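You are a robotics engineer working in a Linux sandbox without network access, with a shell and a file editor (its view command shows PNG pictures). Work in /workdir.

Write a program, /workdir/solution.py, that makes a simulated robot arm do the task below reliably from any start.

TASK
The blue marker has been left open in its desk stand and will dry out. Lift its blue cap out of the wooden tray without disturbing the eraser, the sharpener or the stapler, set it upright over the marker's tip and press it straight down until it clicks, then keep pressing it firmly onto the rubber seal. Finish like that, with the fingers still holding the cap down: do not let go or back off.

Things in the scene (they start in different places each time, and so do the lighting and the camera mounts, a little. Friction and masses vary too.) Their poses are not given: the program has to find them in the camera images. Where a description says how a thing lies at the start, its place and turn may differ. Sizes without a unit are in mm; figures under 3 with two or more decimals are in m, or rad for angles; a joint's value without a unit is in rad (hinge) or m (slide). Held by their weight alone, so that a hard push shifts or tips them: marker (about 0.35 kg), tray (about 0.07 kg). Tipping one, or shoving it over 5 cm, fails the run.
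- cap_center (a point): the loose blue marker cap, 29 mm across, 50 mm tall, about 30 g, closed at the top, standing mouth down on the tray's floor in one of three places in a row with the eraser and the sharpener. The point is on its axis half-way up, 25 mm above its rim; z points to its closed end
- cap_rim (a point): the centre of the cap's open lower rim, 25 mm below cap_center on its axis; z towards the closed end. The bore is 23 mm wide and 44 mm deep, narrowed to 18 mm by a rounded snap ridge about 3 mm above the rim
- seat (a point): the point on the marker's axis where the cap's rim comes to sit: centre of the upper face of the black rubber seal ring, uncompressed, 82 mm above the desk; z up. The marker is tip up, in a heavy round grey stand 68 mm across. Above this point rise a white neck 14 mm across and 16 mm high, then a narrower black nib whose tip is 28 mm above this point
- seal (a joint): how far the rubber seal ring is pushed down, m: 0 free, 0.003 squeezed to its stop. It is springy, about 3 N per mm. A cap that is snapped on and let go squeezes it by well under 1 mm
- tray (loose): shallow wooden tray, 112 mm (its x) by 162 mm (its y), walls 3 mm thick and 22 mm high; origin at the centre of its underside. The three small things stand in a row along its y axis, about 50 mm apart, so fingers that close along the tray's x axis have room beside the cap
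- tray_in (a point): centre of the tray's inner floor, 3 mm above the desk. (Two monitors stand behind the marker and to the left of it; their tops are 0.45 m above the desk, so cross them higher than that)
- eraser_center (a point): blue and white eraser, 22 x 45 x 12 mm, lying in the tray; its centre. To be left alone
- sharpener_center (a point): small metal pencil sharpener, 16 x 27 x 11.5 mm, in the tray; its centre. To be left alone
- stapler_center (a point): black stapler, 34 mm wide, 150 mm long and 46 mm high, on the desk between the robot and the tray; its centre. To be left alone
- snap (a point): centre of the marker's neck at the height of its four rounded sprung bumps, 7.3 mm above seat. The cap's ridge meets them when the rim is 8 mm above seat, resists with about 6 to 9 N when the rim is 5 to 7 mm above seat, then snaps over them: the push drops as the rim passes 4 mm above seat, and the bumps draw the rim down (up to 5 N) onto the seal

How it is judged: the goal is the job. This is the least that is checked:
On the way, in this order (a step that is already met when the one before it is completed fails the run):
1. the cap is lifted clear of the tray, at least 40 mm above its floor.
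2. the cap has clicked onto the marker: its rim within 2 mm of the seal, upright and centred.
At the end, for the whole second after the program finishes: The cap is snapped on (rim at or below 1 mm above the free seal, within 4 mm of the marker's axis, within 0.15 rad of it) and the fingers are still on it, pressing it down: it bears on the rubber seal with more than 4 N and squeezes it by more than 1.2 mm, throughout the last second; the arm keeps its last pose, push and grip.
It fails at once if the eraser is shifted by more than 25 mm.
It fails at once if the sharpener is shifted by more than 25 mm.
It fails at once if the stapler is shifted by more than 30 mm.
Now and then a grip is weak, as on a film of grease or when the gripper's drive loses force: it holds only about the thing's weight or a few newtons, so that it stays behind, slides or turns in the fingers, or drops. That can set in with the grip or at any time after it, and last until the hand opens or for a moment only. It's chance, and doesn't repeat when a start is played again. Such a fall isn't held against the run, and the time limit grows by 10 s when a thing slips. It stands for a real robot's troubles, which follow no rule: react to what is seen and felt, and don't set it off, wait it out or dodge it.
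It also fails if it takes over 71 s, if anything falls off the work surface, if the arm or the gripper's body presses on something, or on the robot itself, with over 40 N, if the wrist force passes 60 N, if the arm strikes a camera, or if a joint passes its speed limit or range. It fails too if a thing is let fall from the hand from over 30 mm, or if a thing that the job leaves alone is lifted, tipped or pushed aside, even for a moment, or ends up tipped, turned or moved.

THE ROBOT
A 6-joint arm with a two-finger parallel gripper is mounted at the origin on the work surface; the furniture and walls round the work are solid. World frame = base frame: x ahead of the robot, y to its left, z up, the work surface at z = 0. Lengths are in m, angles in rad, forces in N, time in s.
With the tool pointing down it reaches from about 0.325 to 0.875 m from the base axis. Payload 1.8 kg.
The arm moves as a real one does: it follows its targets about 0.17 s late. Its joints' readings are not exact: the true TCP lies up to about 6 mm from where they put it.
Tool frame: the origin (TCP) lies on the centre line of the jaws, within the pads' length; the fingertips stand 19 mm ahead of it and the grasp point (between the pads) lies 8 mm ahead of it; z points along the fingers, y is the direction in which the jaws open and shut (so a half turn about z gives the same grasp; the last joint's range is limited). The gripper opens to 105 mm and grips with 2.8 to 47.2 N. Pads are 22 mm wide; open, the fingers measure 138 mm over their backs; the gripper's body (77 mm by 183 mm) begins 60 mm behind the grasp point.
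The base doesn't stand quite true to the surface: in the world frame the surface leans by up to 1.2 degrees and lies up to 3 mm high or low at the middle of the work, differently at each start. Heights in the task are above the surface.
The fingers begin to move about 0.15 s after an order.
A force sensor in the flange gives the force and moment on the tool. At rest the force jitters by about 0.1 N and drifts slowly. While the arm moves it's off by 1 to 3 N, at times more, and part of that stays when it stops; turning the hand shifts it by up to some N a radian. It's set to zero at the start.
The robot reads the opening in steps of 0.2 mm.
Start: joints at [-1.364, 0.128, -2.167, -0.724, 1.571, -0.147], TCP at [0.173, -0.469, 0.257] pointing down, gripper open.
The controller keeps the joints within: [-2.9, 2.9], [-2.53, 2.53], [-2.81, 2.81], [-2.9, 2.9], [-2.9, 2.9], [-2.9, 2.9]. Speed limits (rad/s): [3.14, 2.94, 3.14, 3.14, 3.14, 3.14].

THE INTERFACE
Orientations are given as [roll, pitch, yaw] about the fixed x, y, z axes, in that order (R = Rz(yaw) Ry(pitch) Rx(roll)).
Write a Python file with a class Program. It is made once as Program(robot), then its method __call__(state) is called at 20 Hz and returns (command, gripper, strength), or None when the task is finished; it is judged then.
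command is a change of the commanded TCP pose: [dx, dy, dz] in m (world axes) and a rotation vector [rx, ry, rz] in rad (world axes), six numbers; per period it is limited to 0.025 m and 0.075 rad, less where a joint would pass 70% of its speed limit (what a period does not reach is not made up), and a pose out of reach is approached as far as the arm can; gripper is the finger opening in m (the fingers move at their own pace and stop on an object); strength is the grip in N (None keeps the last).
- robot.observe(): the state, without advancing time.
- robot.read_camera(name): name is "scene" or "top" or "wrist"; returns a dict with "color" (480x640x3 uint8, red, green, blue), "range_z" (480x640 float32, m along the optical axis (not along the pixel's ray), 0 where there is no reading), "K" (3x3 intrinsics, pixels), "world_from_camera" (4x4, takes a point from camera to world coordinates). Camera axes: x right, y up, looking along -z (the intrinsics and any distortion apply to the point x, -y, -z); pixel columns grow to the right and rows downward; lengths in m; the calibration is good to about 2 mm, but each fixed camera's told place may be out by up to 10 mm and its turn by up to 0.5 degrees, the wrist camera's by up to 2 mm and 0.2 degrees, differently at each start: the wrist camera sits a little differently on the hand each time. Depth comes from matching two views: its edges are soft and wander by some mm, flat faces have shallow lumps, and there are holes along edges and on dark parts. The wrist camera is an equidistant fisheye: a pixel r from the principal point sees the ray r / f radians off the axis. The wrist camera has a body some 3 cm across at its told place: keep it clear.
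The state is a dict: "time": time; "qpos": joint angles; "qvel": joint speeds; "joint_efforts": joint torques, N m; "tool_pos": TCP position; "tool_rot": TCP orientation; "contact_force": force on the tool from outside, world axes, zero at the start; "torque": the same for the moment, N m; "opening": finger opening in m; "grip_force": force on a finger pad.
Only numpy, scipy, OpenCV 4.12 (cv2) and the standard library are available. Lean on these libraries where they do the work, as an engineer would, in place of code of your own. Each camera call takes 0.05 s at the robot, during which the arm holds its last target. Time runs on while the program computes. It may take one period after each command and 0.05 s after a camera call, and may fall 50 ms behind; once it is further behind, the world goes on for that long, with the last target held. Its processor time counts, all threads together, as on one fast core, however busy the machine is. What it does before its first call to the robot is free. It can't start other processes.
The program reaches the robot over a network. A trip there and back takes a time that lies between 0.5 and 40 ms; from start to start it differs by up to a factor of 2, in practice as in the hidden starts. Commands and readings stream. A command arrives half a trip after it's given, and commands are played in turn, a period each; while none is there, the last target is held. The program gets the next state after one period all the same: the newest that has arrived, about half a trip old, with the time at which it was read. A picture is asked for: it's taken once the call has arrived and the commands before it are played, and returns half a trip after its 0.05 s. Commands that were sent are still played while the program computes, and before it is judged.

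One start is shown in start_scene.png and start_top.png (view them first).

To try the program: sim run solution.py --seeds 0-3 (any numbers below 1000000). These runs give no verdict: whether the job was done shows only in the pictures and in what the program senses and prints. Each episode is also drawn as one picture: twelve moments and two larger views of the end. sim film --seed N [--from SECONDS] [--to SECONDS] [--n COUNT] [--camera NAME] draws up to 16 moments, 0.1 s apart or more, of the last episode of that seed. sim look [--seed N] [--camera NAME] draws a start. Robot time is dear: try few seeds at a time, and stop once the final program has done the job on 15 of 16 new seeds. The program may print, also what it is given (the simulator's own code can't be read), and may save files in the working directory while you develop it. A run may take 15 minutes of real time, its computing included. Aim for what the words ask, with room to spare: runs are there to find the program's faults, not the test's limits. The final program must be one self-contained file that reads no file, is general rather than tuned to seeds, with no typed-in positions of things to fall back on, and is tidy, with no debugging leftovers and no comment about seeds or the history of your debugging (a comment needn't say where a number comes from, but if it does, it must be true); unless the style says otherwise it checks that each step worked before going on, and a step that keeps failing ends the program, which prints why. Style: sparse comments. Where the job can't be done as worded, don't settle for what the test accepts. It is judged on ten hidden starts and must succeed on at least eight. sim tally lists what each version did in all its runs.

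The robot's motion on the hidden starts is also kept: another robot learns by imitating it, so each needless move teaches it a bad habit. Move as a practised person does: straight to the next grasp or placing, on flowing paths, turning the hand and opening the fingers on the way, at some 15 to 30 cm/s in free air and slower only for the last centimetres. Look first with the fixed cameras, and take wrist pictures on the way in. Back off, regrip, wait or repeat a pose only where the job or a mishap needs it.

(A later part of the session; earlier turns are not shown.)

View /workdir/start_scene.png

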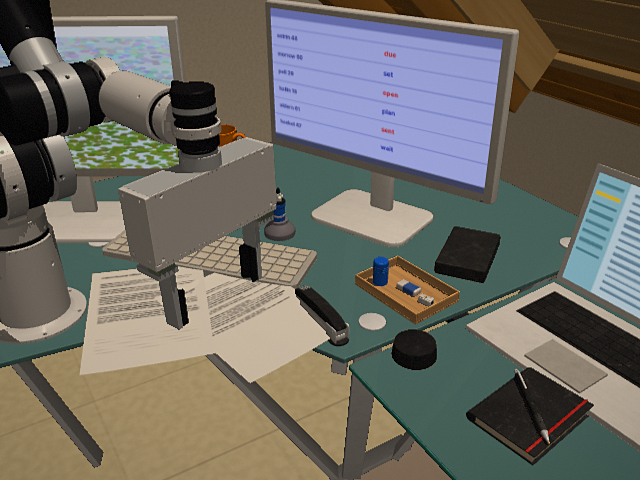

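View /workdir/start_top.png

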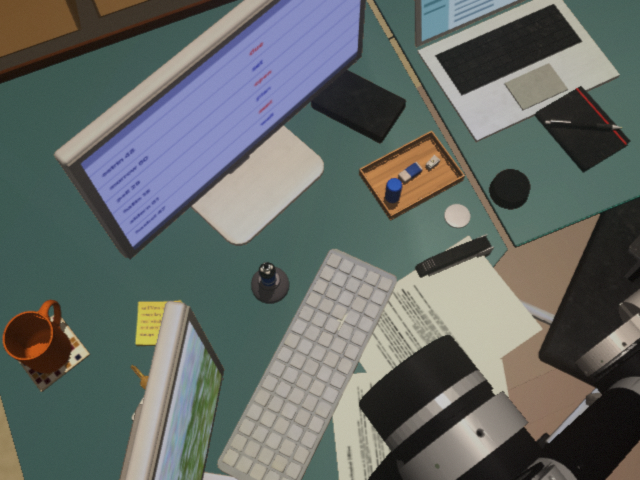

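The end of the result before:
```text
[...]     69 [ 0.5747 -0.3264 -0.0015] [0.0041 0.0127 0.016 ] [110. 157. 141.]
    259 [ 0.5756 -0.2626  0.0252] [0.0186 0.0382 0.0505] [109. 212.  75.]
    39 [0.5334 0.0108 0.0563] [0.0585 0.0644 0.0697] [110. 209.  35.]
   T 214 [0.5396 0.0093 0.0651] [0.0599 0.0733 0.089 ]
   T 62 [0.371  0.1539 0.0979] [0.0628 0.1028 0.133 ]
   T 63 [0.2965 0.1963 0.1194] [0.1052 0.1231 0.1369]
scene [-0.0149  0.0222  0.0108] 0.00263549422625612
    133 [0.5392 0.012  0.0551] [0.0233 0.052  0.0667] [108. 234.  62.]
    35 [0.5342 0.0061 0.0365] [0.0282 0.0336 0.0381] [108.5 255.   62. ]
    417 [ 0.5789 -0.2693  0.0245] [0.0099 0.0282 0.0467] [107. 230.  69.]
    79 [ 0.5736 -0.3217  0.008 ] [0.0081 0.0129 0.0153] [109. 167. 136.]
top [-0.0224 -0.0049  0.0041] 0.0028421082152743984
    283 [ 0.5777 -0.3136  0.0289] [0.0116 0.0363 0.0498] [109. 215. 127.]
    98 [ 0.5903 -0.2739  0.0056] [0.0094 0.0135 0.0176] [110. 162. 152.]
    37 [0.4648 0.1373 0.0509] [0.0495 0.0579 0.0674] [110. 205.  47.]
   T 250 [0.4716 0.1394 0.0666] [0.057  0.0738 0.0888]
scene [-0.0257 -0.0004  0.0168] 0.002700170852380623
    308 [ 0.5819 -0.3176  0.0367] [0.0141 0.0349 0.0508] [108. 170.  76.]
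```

```bash
cd /workdir; cat > probe2.py <<'E'
import numpy as np, pickle, os, cv2
from scipy.spatial.transform import Rotation as Rot
np.set_printoptions(precision=4,suppress=True)
def cloud(c,fish=False):
    K=c['K'];v,u=np.mgrid[:480,:640];z=c['range_z']
    x=(u-K[0,2])/K[0,0];y=(v-K[1,2])/K[1,1]
    if fish:
        r=np.hypot(x,y)+1e-9;s=np.tan(r)/r;x=x*s;y=y*s
    p=np.stack([x*z,-y*z,-z],-1)
    T=c['world_from_camera'];return p@T[:3,:3].T+T[:3,3]
def down(y): return Rot.from_euler('xyz',[np.pi,0,y])
class Program:
    def __init__(s, robot):
        s.r=robot;s.g=s.run();s.log=[];s.pics=[];s.op=.06
    def __call__(s, st):
        s.st=st
        c=next(s.g,None)
        if c is None:
            pickle.dump((s.log,s.pics),open(f'/workdir/d/w{s.id}.pkl','wb'));return None
        s.log.append((st,s.p.copy()))
        return c,s.op,40
    def pic(s,tag):
        c=s.r.read_camera('wrist');s.pics.append((tag,c,s.r.observe()));return c
    def go(s,p,R,v=.2,wait=0,pics=()):
        p0=s.p.copy();R0=s.R;w=(R*R0.inv()).as_rotvec();n=int(max(np.linalg.norm(p-p0)/v,np.linalg.norm(w)/.9,.3)*1.5*20)
        f0=0
        for i in range(1,n+1):
            t=i/n;f=t*t*(3-2*t);d=(p-p0)*(f-f0);s.p=s.p+d;yield np.r_[d,w*(f-f0)];f0=f
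            if any(i==int(n*q) for q in pics): s.pic('mov')
        s.R=R
        for i in range(wait): yield np.zeros(6)
    def run(s):
        s.p=s.st['tool_pos'].copy();s.R=Rot.from_euler('xyz',s.st['tool_rot'])
        c=s.r.read_camera('top');P=cloud(c);s.id=int(c['world_from_camera'][0,3]*1e4)
        m=cv2.inRange(cv2.cvtColor(c['color'],cv2.COLOR_RGB2HSV),(100,185,25),(125,255,255))>0
        m&=c['range_z']>0
        q=P[m&(P[...,1]<-.1)&(P[...,2]<.08)];top=q[q[:,2]>np.percentile(q[:,2],65)];cap=np.median(top,0)
        mk=np.median(P[m&(P[...,1]>-.1)&(P[...,2]<.1)&(P[...,0]>.4)],0)+[.008,0,0]
        R=down(-np.pi/2)
        yield from s.go(cap+[0,0,.09],R,wait=10,pics=(.6,.8))
        s.pic('cap0')
        yield from s.go(cap+[0,0,.045],R,wait=10)
        c=s.pic('cap1');P=cloud(c,True)
        m=(cv2.inRange(cv2.cvtColor(c['color'],cv2.COLOR_RGB2HSV),(100,185,25),(125,255,255))>0)&(c['range_z']>0)
        q=P[m];z=np.percentile(q[:,2],85);q=q[q[:,2]>z-.004];cap2=q.mean(0);print(cap,cap2,z);cap2[2]=z
        yield from s.go(cap2+[0,0,-.009],R,v=.1,wait=10)
        s.pic('cap2');s.op=0
        for i in range(20): yield np.zeros(6)
        s.pic('grip');print(s.st['opening'],s.st['grip_force'],s.st['contact_force'])
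        yield from s.go(s.p+[0,0,.14],R,wait=5)
        s.pic('lift')
        R=down(-2.55);h=np.r_[mk[:2],z+.15]
        yield from s.go(h+[0,-.09,0],R,wait=10,pics=(.5,.8));s.pic('m0')
        yield from s.go(h+[0,-.045,0],R,wait=10);s.pic('m1')
        yield from s.go(h,R,wait=10);s.pic('m2')
        yield from s.go(h+[0,0,-.03],R,wait=10);s.pic('m3')
        print(s.st['qpos'],s.st['tool_pos']-s.p)
E
sim run probe2.py --seeds 0,4; ls d pics
```

```text
seed 0: ran (16.26 s)
  peaks (forces smoothed over 0.04 s; joint_speed as a share of its limit): {'wrist_N': 1.31, 'joint_speed': 0.33}
  printed:
    [ 0.5983 -0.1997  0.0531] [ 0.5965 -0.1987  0.0534] 0.054267507199986714
    0.027537000000000002 39.99919166788459 [ 2.5927 -0.875   0.2783]
    [ 0.0062  0.3035 -2.3257 -1.0562  1.5703  2.5562] [ 0.0004 -0.0004  0.0009]
seed 4: stopped at 5.28 s: the program stopped with an error, or used up its computing time (5.28 s)
  peaks (forces smoothed over 0.04 s; joint_speed as a share of its limit): {'wrist_N': 0.87, 'joint_speed': 0.16}
  printed:
    Traceback (most recent call last):
      File "/workdir/probe2.py", line 17, in __call__
        c=next(s.g,None)
      File "/workdir/probe2.py", line 45, in run
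        q=P[m];z=np.percentile(q[:,2],85);q=q[q[:,2]>z-.004];cap2=q.mean(0);print(cap,cap2,z);cap2[2]=z
                 ~~~~~~~~~~~~~^^^^^^^^^^^
    IndexError: index -1 is out of bounds for axis 0 with size 0
seed 0 drawn, picture: /workdir/pics/film_8_0.png
seed 4 drawn, picture: /workdir/pics/film_8_4.png
2 run
d:
p0_865.pkl
p1_869.pkl
p2_867.pkl
p3_868.pkl
p4_907.pkl
p5_905.pkl
w792.pkl

pics:
film_8_0.png
film_8_4.png
```

```bash
cd /workdir; cat > v4.py <<'E'
import numpy as np,pickle,sys,cv2
log,pics=pickle.load(open(sys.argv[1],'rb'))
o=[]
for t,c,s in pics:
    im=c['color'][...,::-1].copy();cv2.putText(im,t,(5,470),0,1,(255,255,255),2);o.append(im)
while len(o)%3:o.append(o[0]*0)
cv2.imwrite('h.png',np.vstack([np.hstack(o[i:i+3]) for i in range(0,len(o),3)]))
E
python3 v4.py d/w792.pkl
```

View /workdir/h.png

View /workdir/pics/film_8_0.png

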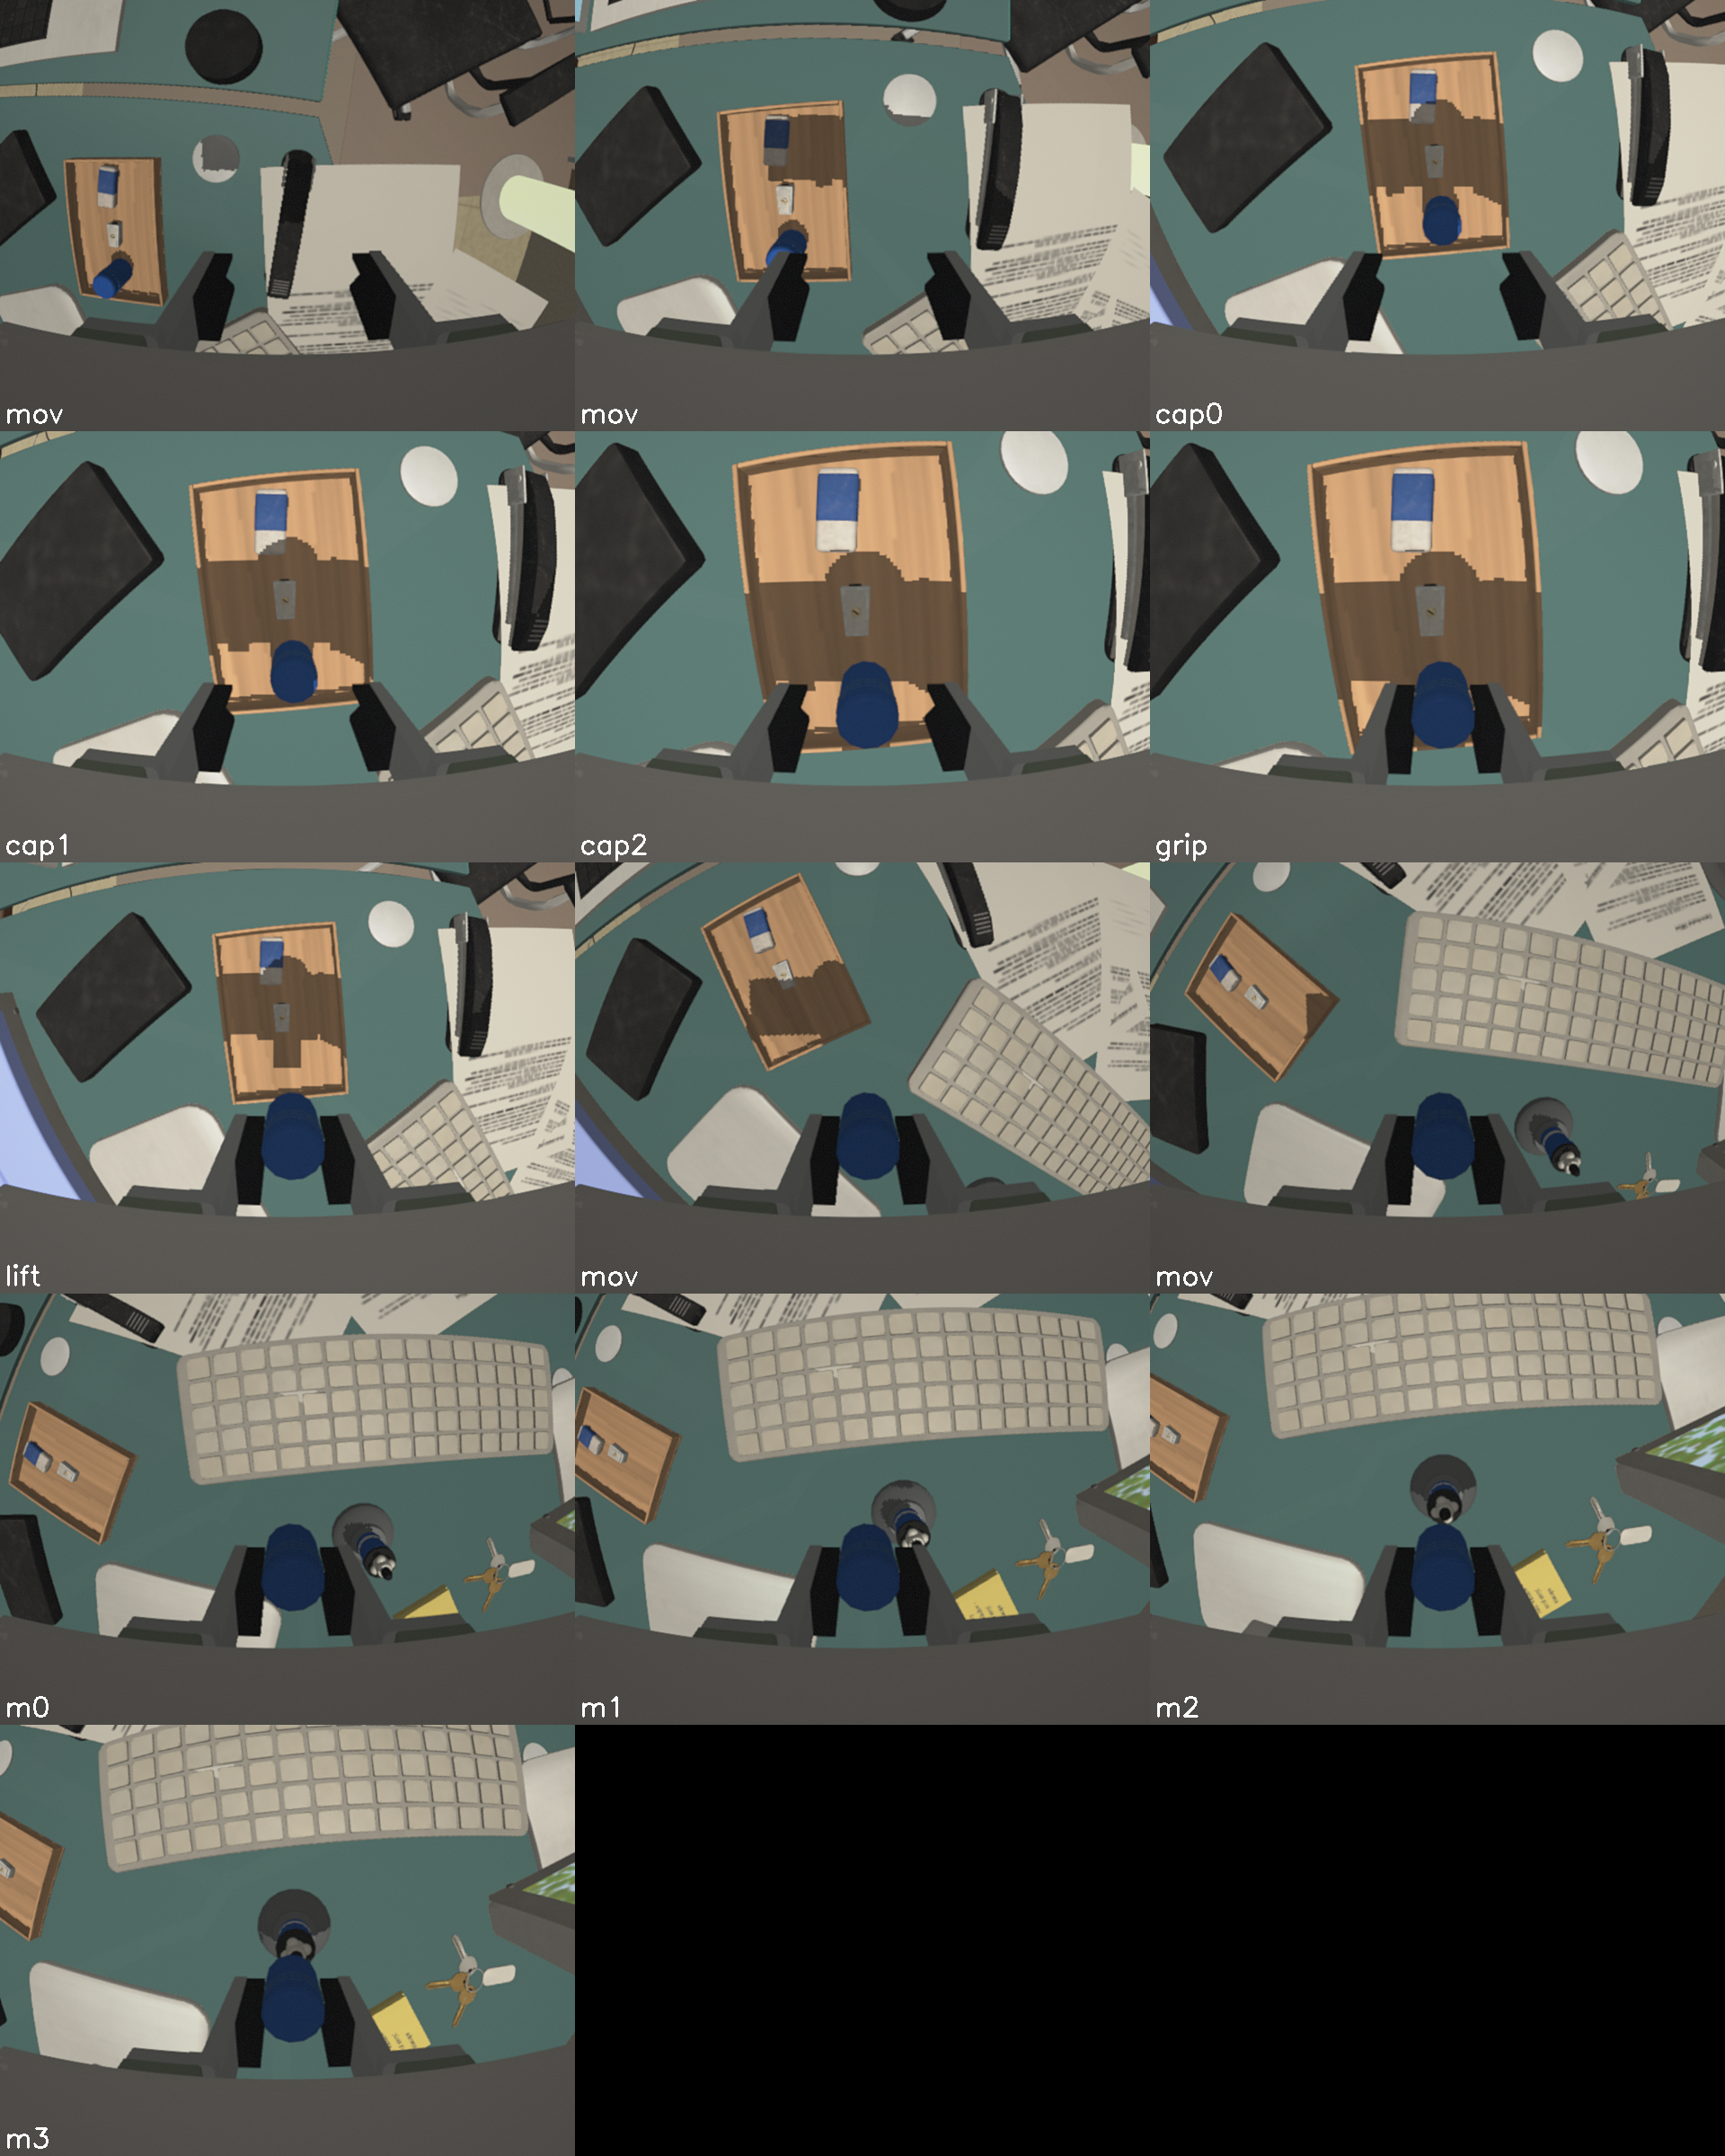

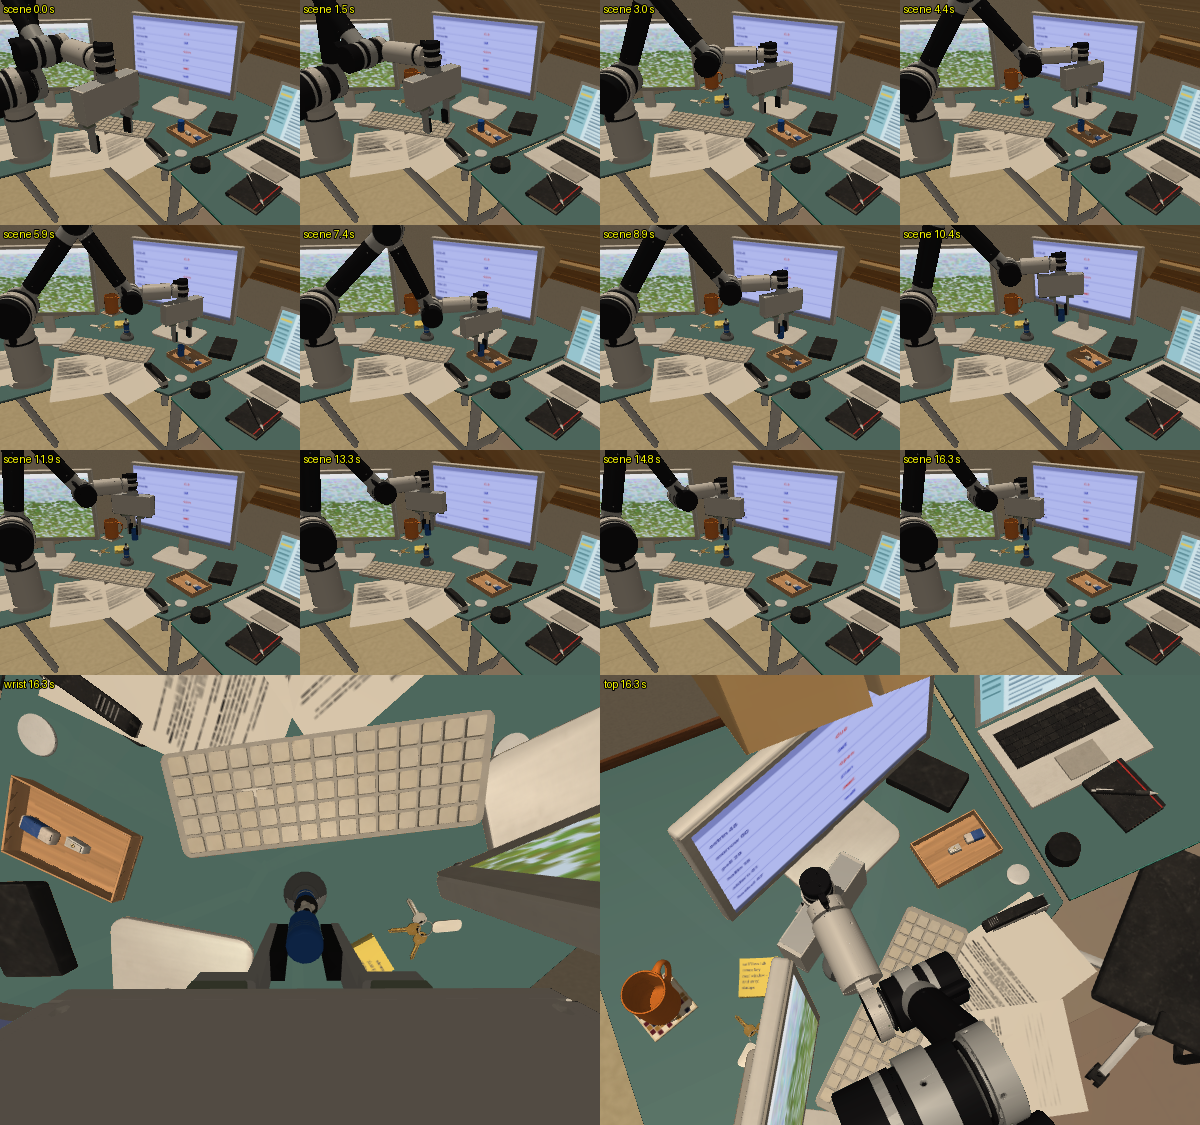

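```bash
cd /workdir; cat > v5.py <<'E'
import numpy as np,pickle,sys,cv2,glob
from probe2 import cloud
from scipy.spatial.transform import Rotation as Rot
log,pics=pickle.load(open('d/w792.pkl','rb'))
o=[];o2=[]
for i in (3,6,8,9,11,12):
    t,c,s=pics[i];u,v={3:(327,265),6:(327,305),8:(450,300),9:(415,275),11:(327,225),12:(327,230)}[i]
    im=c['color'][v-60:v+60,u-50:u+50,::-1];o.append(cv2.resize((255*(im/255.)**.6).astype('u1'),None,fx=3.2,fy=3.2,interpolation=cv2.INTER_CUBIC))
    H=cloud(c,True)[v-60:v+60,u-50:u+50,2];h=cv2.applyColorMap(np.clip(H/.22*255,0,255).astype('u1'),cv2.COLORMAP_TURBO);h[c['range_z'][v-60:v+60,u-50:u+50]==0]=0
    o2.append(cv2.resize(h,None,fx=3.2,fy=3.2,interpolation=0))
cv2.imwrite('z.png',np.vstack([np.hstack(o),np.hstack(o2)]))
for t,c,s in pics:
    T=np.eye(4);T[:3,:3]=Rot.from_euler('xyz',s['tool_rot']).as_matrix();T[:3,3]=s['tool_pos']
    print(t,s['time'],(np.linalg.inv(T)@c['world_from_camera'])[:3,3],s['tool_pos'],np.median(cv2.cvtColor(c['color'],cv2.COLOR_RGB2HSV)[300:320,320:335].reshape(-1,3),0))
import matplotlib;matplotlib.use('agg');import matplotlib.pyplot as plt
f,a=plt.subplots(1,2,figsize=(18,9))
for i in(10,11,12):
    c=pics[i][1];P=cloud(c,True);p=P[(c['range_z']>0.1)&(P[...,2]>.1)];a[0].scatter(p[:,0],p[:,1],s=1,c='k')
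for fn in sorted(glob.glob('d/p*'))[:1]:
    c=pickle.load(open(fn,'rb'))['top'];P=cloud(c);p=P[(c['range_z']>0.1)&(P[...,2]>.1)&(P[...,2]<.5)];a[0].scatter(p[:,0],p[:,1],s=1,c=p[:,2],alpha=.4)
    q=p[(p[:,0]>.3)&(p[:,0]<.45)&(p[:,1]>.1)];a[1].scatter(q[:,1],q[:,2],s=1)
a[0].set_xlim(.2,.8);a[0].set_ylim(-.2,.4);a[0].grid();a[1].grid();plt.tight_layout();plt.savefig('h.png')
E
python3 v5.py
```

View /workdir/z.png

View /workdir/h.png

```text
mov 2.4417 [ 0.0753  0.0047 -0.1386] [ 0.4267 -0.3041  0.1894] [ 20.  29. 159.]
mov 3.275 [ 0.0754  0.0034 -0.1378] [ 0.5376 -0.2361  0.162 ] [ 83.  63. 110.]
cap0 4.6583 [ 0.0714 -0.0035 -0.1364] [ 0.5985 -0.2003  0.1443] [ 84.  63. 120.]
cap1 5.6917 [ 0.0714 -0.0036 -0.1365] [ 0.5985 -0.2002  0.0985] [ 83.  67. 123.]
cap2 7.025 [ 0.0714 -0.0035 -0.1364] [ 0.5962 -0.1991  0.046 ] [109. 171.  87.]
grip 8.1 [ 0.0714 -0.0035 -0.1364] [ 0.5962 -0.1992  0.046 ] [109. 171.  87.]
lift 9.475 [ 0.0714 -0.0035 -0.1366] [ 0.5961 -0.199   0.1846] [109. 172.  83.]
mov 10.3583 [ 0.0776 -0.0159 -0.1354] [ 0.5526 -0.1282  0.1949] [109. 172.  72.]
mov 10.9417 [ 0.0731 -0.0157 -0.1355] [ 0.5021 -0.0492  0.2036] [109. 173.  68.]
m0 11.875 [ 0.0713 -0.0036 -0.1365] [ 0.4778 -0.0144  0.2054] [109. 173.  69.]
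m1 12.9 [ 0.0714 -0.0036 -0.1364] [0.4768 0.031  0.2052] [109. 171.  71.]
m2 13.925 [ 0.0714 -0.0036 -0.1364] [0.4778 0.076  0.2053] [109.  171.5  73. ]
m3 14.95 [ 0.0713 -0.0036 -0.1365] [0.4779 0.076  0.1751] [109. 172.  74.]
Traceback (most recent call last):
  File "/workdir/v5.py", line 15, in <module>
    import matplotlib;matplotlib.use('agg');import matplotlib.pyplot as plt
    ^^^^^^^^^^^^^^^^^
ModuleNotFoundError: No module named 'matplotlib'
```

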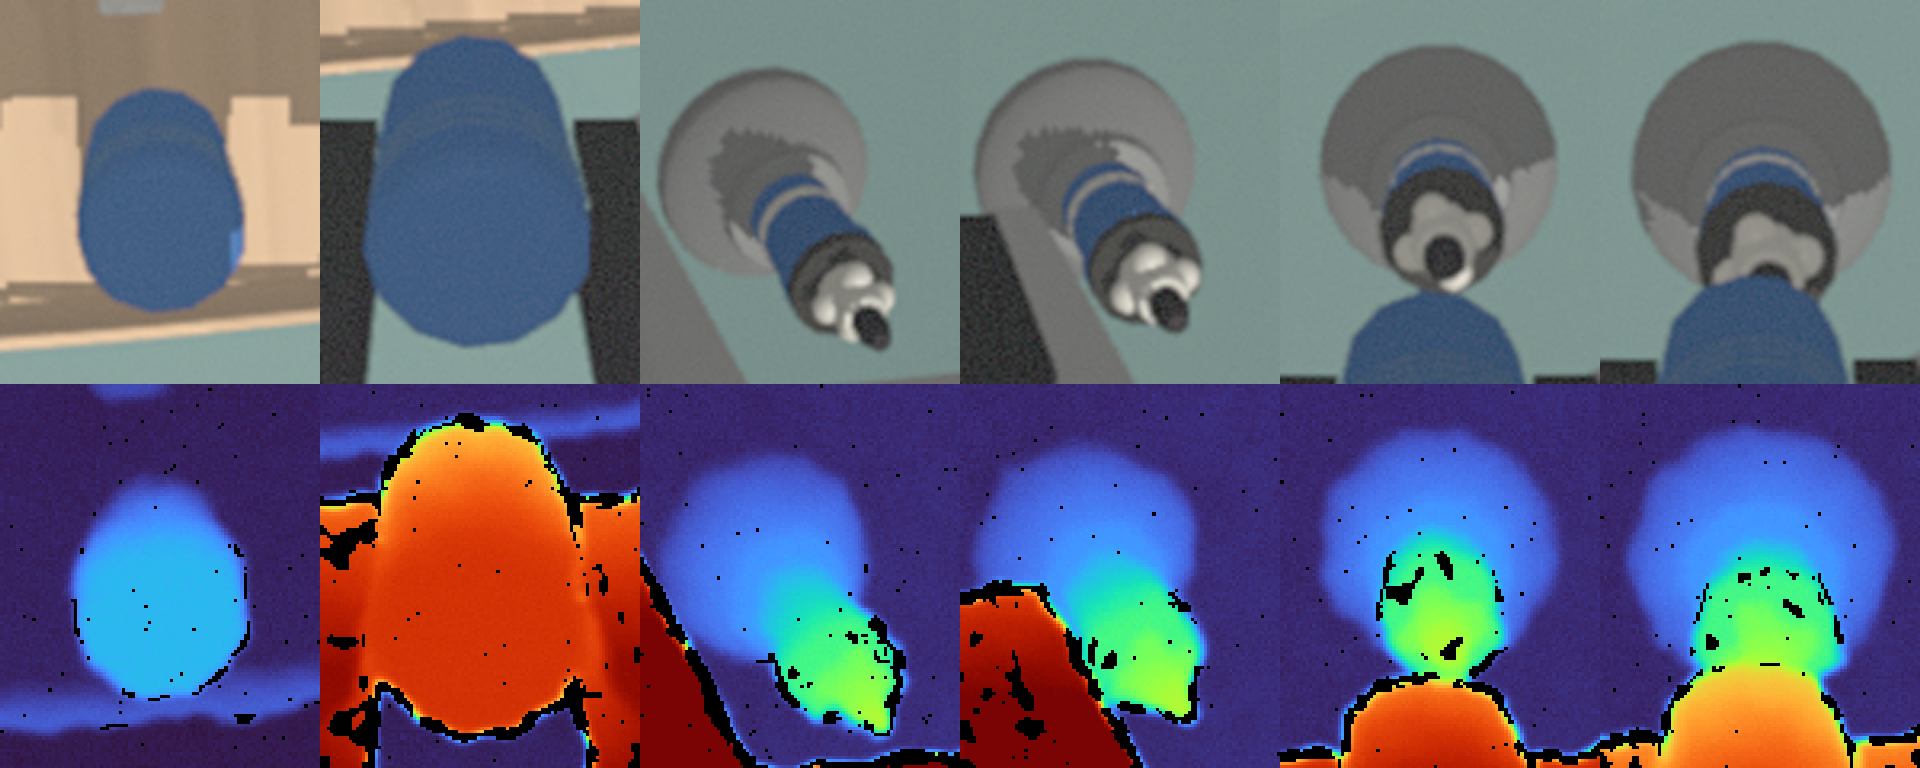

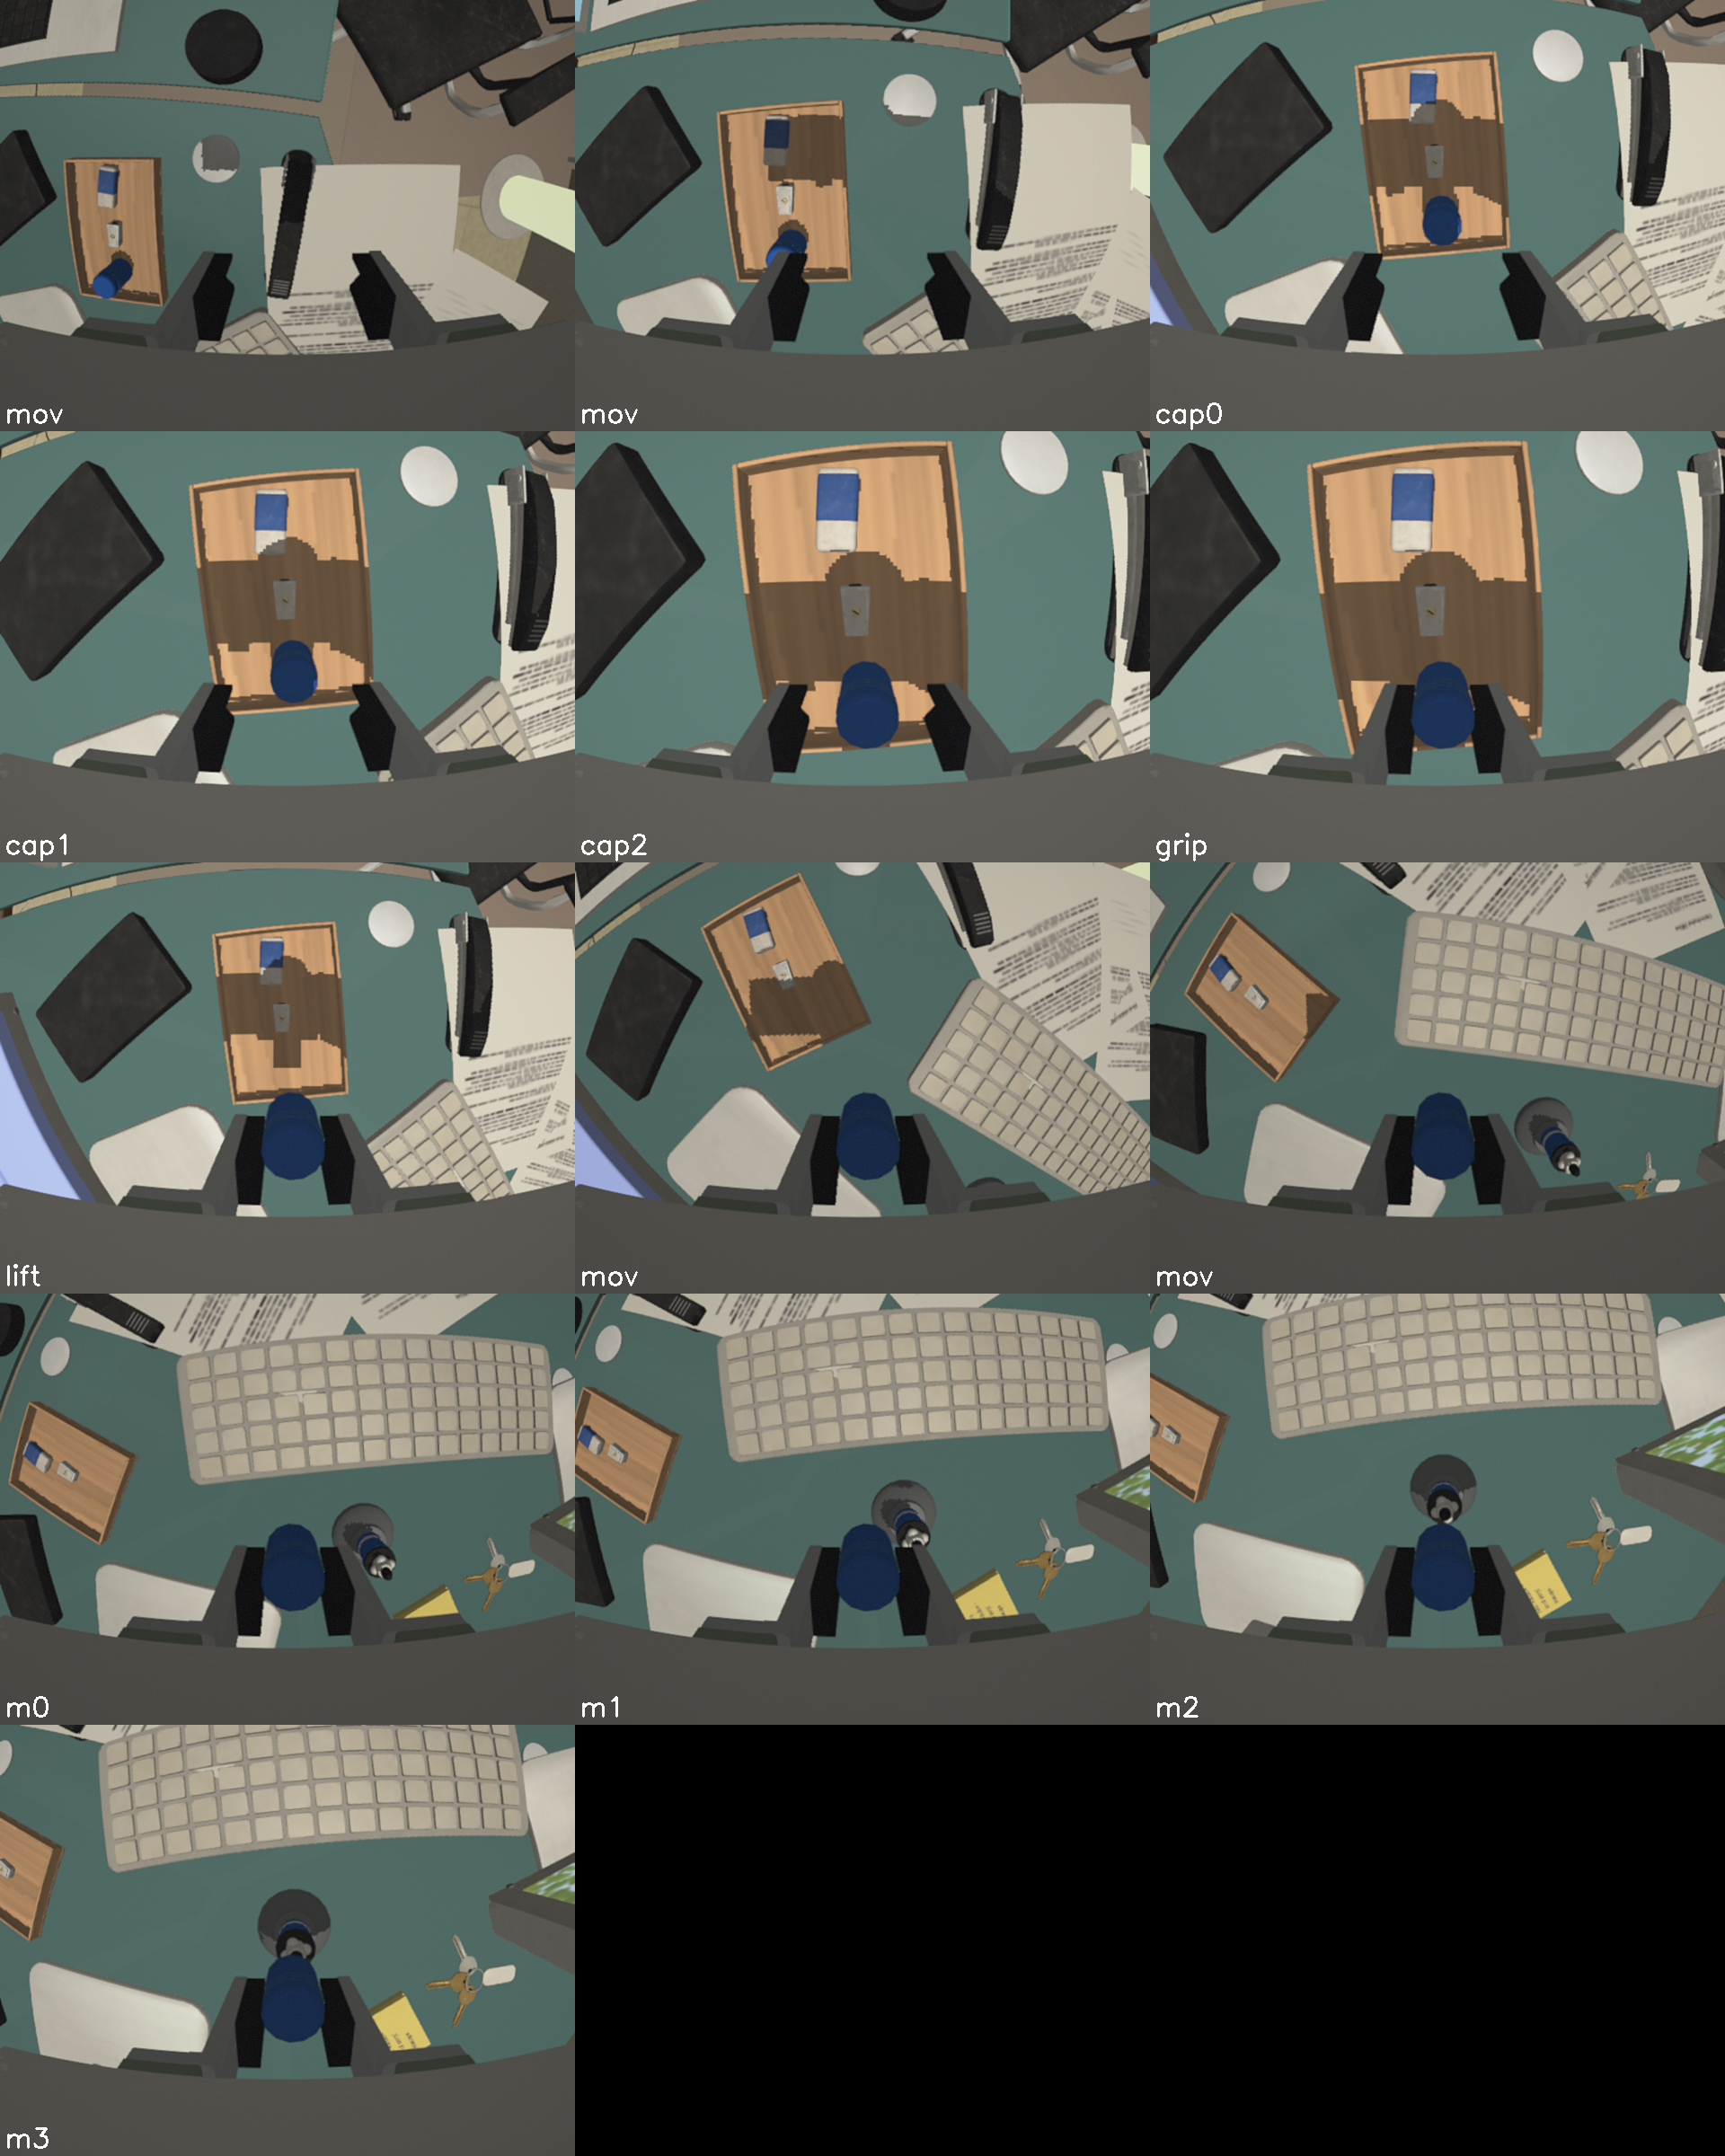

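```bash
cd /workdir; cat > v6.py <<'E'
import numpy as np,pickle,sys,cv2,glob
from probe2 import cloud
np.set_printoptions(precision=4,suppress=True,linewidth=150)
log,pics=pickle.load(open('d/w792.pkl','rb'))
im=np.full((900,1800,3),255,'u1')
def sc(x,y,col,off=0):
    u=((.4-y)*1500).astype(int);v=((.8-x)*1500).astype(int);k=(u>=0)&(u<900)&(v>=0)&(v<900);im[v[k],u[k]+off]=col
c=pickle.load(open(sorted(glob.glob('d/p*'))[0],'rb'))['top'];P=cloud(c);p=P[(c['range_z']>0.1)&(P[...,2]>.1)&(P[...,2]<.5)];sc(p[:,0],p[:,1],(0,0,255))
for i in(6,7,10,11,12):
    c=pics[i][1];P=cloud(c,True);p=P[(c['range_z']>0.1)&(P[...,2]>.1)];sc(p[:,0],p[:,1],(0,0,0))
for g in range(0,900,75): im[g,::4]=128;im[::4,g]=128
for fn in sorted(glob.glob('d/p*')):
    c=pickle.load(open(fn,'rb'))['top'];P=cloud(c);p=P[(c['range_z']>0.1)&(P[...,2]>.1)&(P[...,2]<.5)]
    q=p[(p[:,0]>.3)&(p[:,0]<.45)&(p[:,1]>.1)&(p[:,1]<.22)]
    print([ (np.percentile(q[(q[:,2]>z)&(q[:,2]<z+.1),1],1).round(3),np.percentile(q[(q[:,2]>z)&(q[:,2]<z+.1),0],99).round(3)) for z in(.1,.2,.3,.38)])
sc(q[:,2]+.25,q[:,1],(0,0,255),900)
cv2.imwrite('h.png',im)
# desk plane and marker profile
for i in range(8,13):
    c=pics[i][1];P=cloud(c,True);hsv=cv2.cvtColor(c['color'],cv2.COLOR_RGB2HSV)
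    m=cv2.erode(cv2.inRange(hsv,(65,35,30),(97,140,255)),np.ones((9,9)))>0
    m&=(c['range_z']>0)&(np.hypot(P[...,0]-.477,P[...,1]-.076)<.15)&(abs(P[...,2])<.02)
    p=P[m];A=np.c_[p[:,:2]-[.477,.076],np.ones(len(p))];k=np.linalg.lstsq(A,p[:,2],rcond=None)[0];print(k,(A@k-p[:,2]).std(),len(p))
    m=(c['range_z']>0)&(np.hypot(P[...,0]-.477,P[...,1]-.076)<.02)&(P[...,2]>.085)&(P[...,2]<.12);print(P[m].mean(0))
E
python3 v6.py
```

View /workdir/h.png

```text
[(np.float64(0.147), np.float64(0.436)), (np.float64(0.15), np.float64(0.396)), (np.float64(0.149), np.float64(0.381)), (np.float64(0.15), np.float64(0.383))]
[(np.float64(0.153), np.float64(0.435)), (np.float64(0.152), np.float64(0.378)), (np.float64(0.152), np.float64(0.381)), (np.float64(0.152), np.float64(0.391))]
[(np.float64(0.17), np.float64(0.364)), (np.float64(0.171), np.float64(0.367)), (np.float64(0.165), np.float64(0.37)), (np.float64(0.165), np.float64(0.378))]
[(np.float64(0.149), np.float64(0.386)), (np.float64(0.152), np.float64(0.365)), (np.float64(0.153), np.float64(0.358)), (np.float64(0.154), np.float64(0.367))]
[(np.float64(0.153), np.float64(0.375)), (np.float64(0.147), np.float64(0.372)), (np.float64(0.147), np.float64(0.368)), (np.float64(0.15), np.float64(0.377))]
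[(np.float64(0.16), np.float64(0.367)), (np.float64(0.16), np.float64(0.436)), (np.float64(0.163), np.float64(0.368)), (np.float64(0.164), np.float64(0.376))]
[-0.0007  0.0129  0.007 ] 0.0008842187297603357 17590
[0.4744 0.0723 0.0949]
[-0.0025  0.0117  0.007 ] 0.0008600936730228549 22990
[0.4728 0.0735 0.0956]
[-0.003   0.0111  0.007 ] 0.0008084358255504358 29580
[0.4709 0.0733 0.0936]
[-0.0038  0.0107  0.007 ] 0.0008091096144425234 34625
[0.4726 0.0768 0.0971]
[-0.0036  0.0106  0.0067] 0.0007804443036906858 40649
[0.4705 0.0753 0.0947]
```

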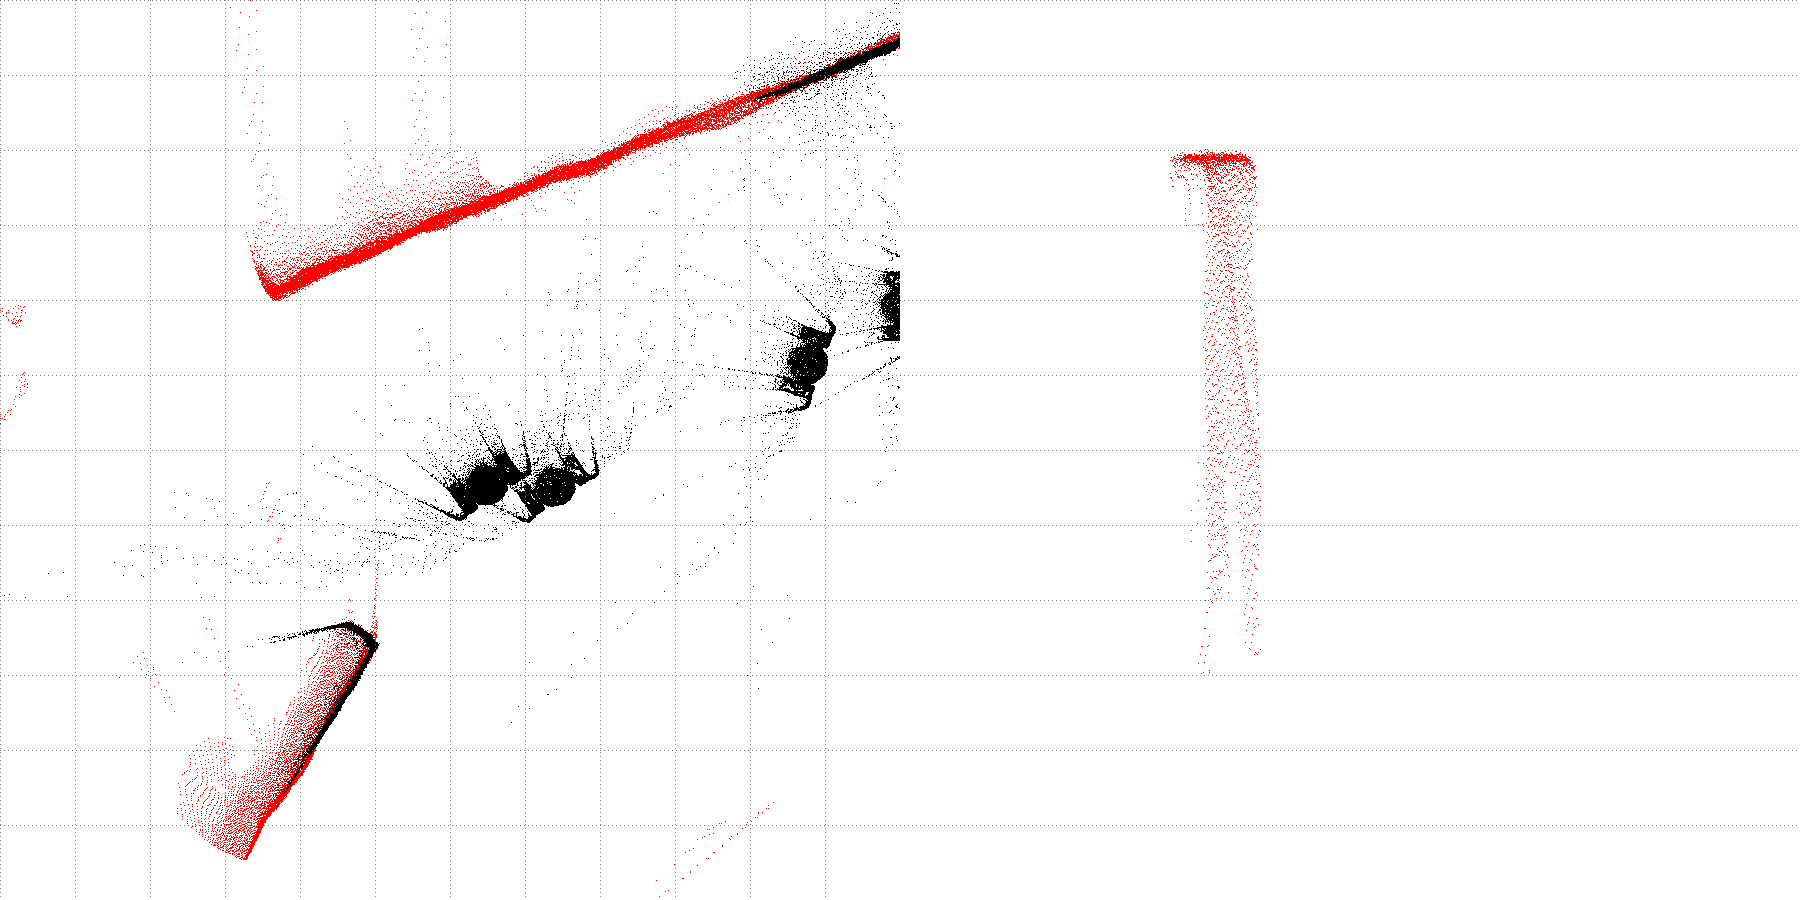

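```bash
cd /workdir; for s in $(seq 6 41); do sim look --seed $s --camera top; done | tail -3; ls pics | head -50
```

```text
picture: /workdir/pics/look_34.png
picture: /workdir/pics/look_35.png
picture: /workdir/pics/look_36.png
film_8_0.png
film_8_4.png
look_1.png
look_10.png
look_11.png
look_12.png
look_13.png
look_14.png
look_15.png
look_16.png
look_17.png
look_18.png
look_19.png
look_2.png
look_20.png
look_21.png
look_22.png
look_23.png
look_24.png
look_25.png
look_26.png
look_27.png
look_28.png
look_29.png
look_3.png
look_30.png
look_31.png
look_32.png
look_33.png
look_34.png
look_35.png
look_36.png
look_4.png
look_5.png
look_6.png
look_7.png
look_8.png
look_9.png
```

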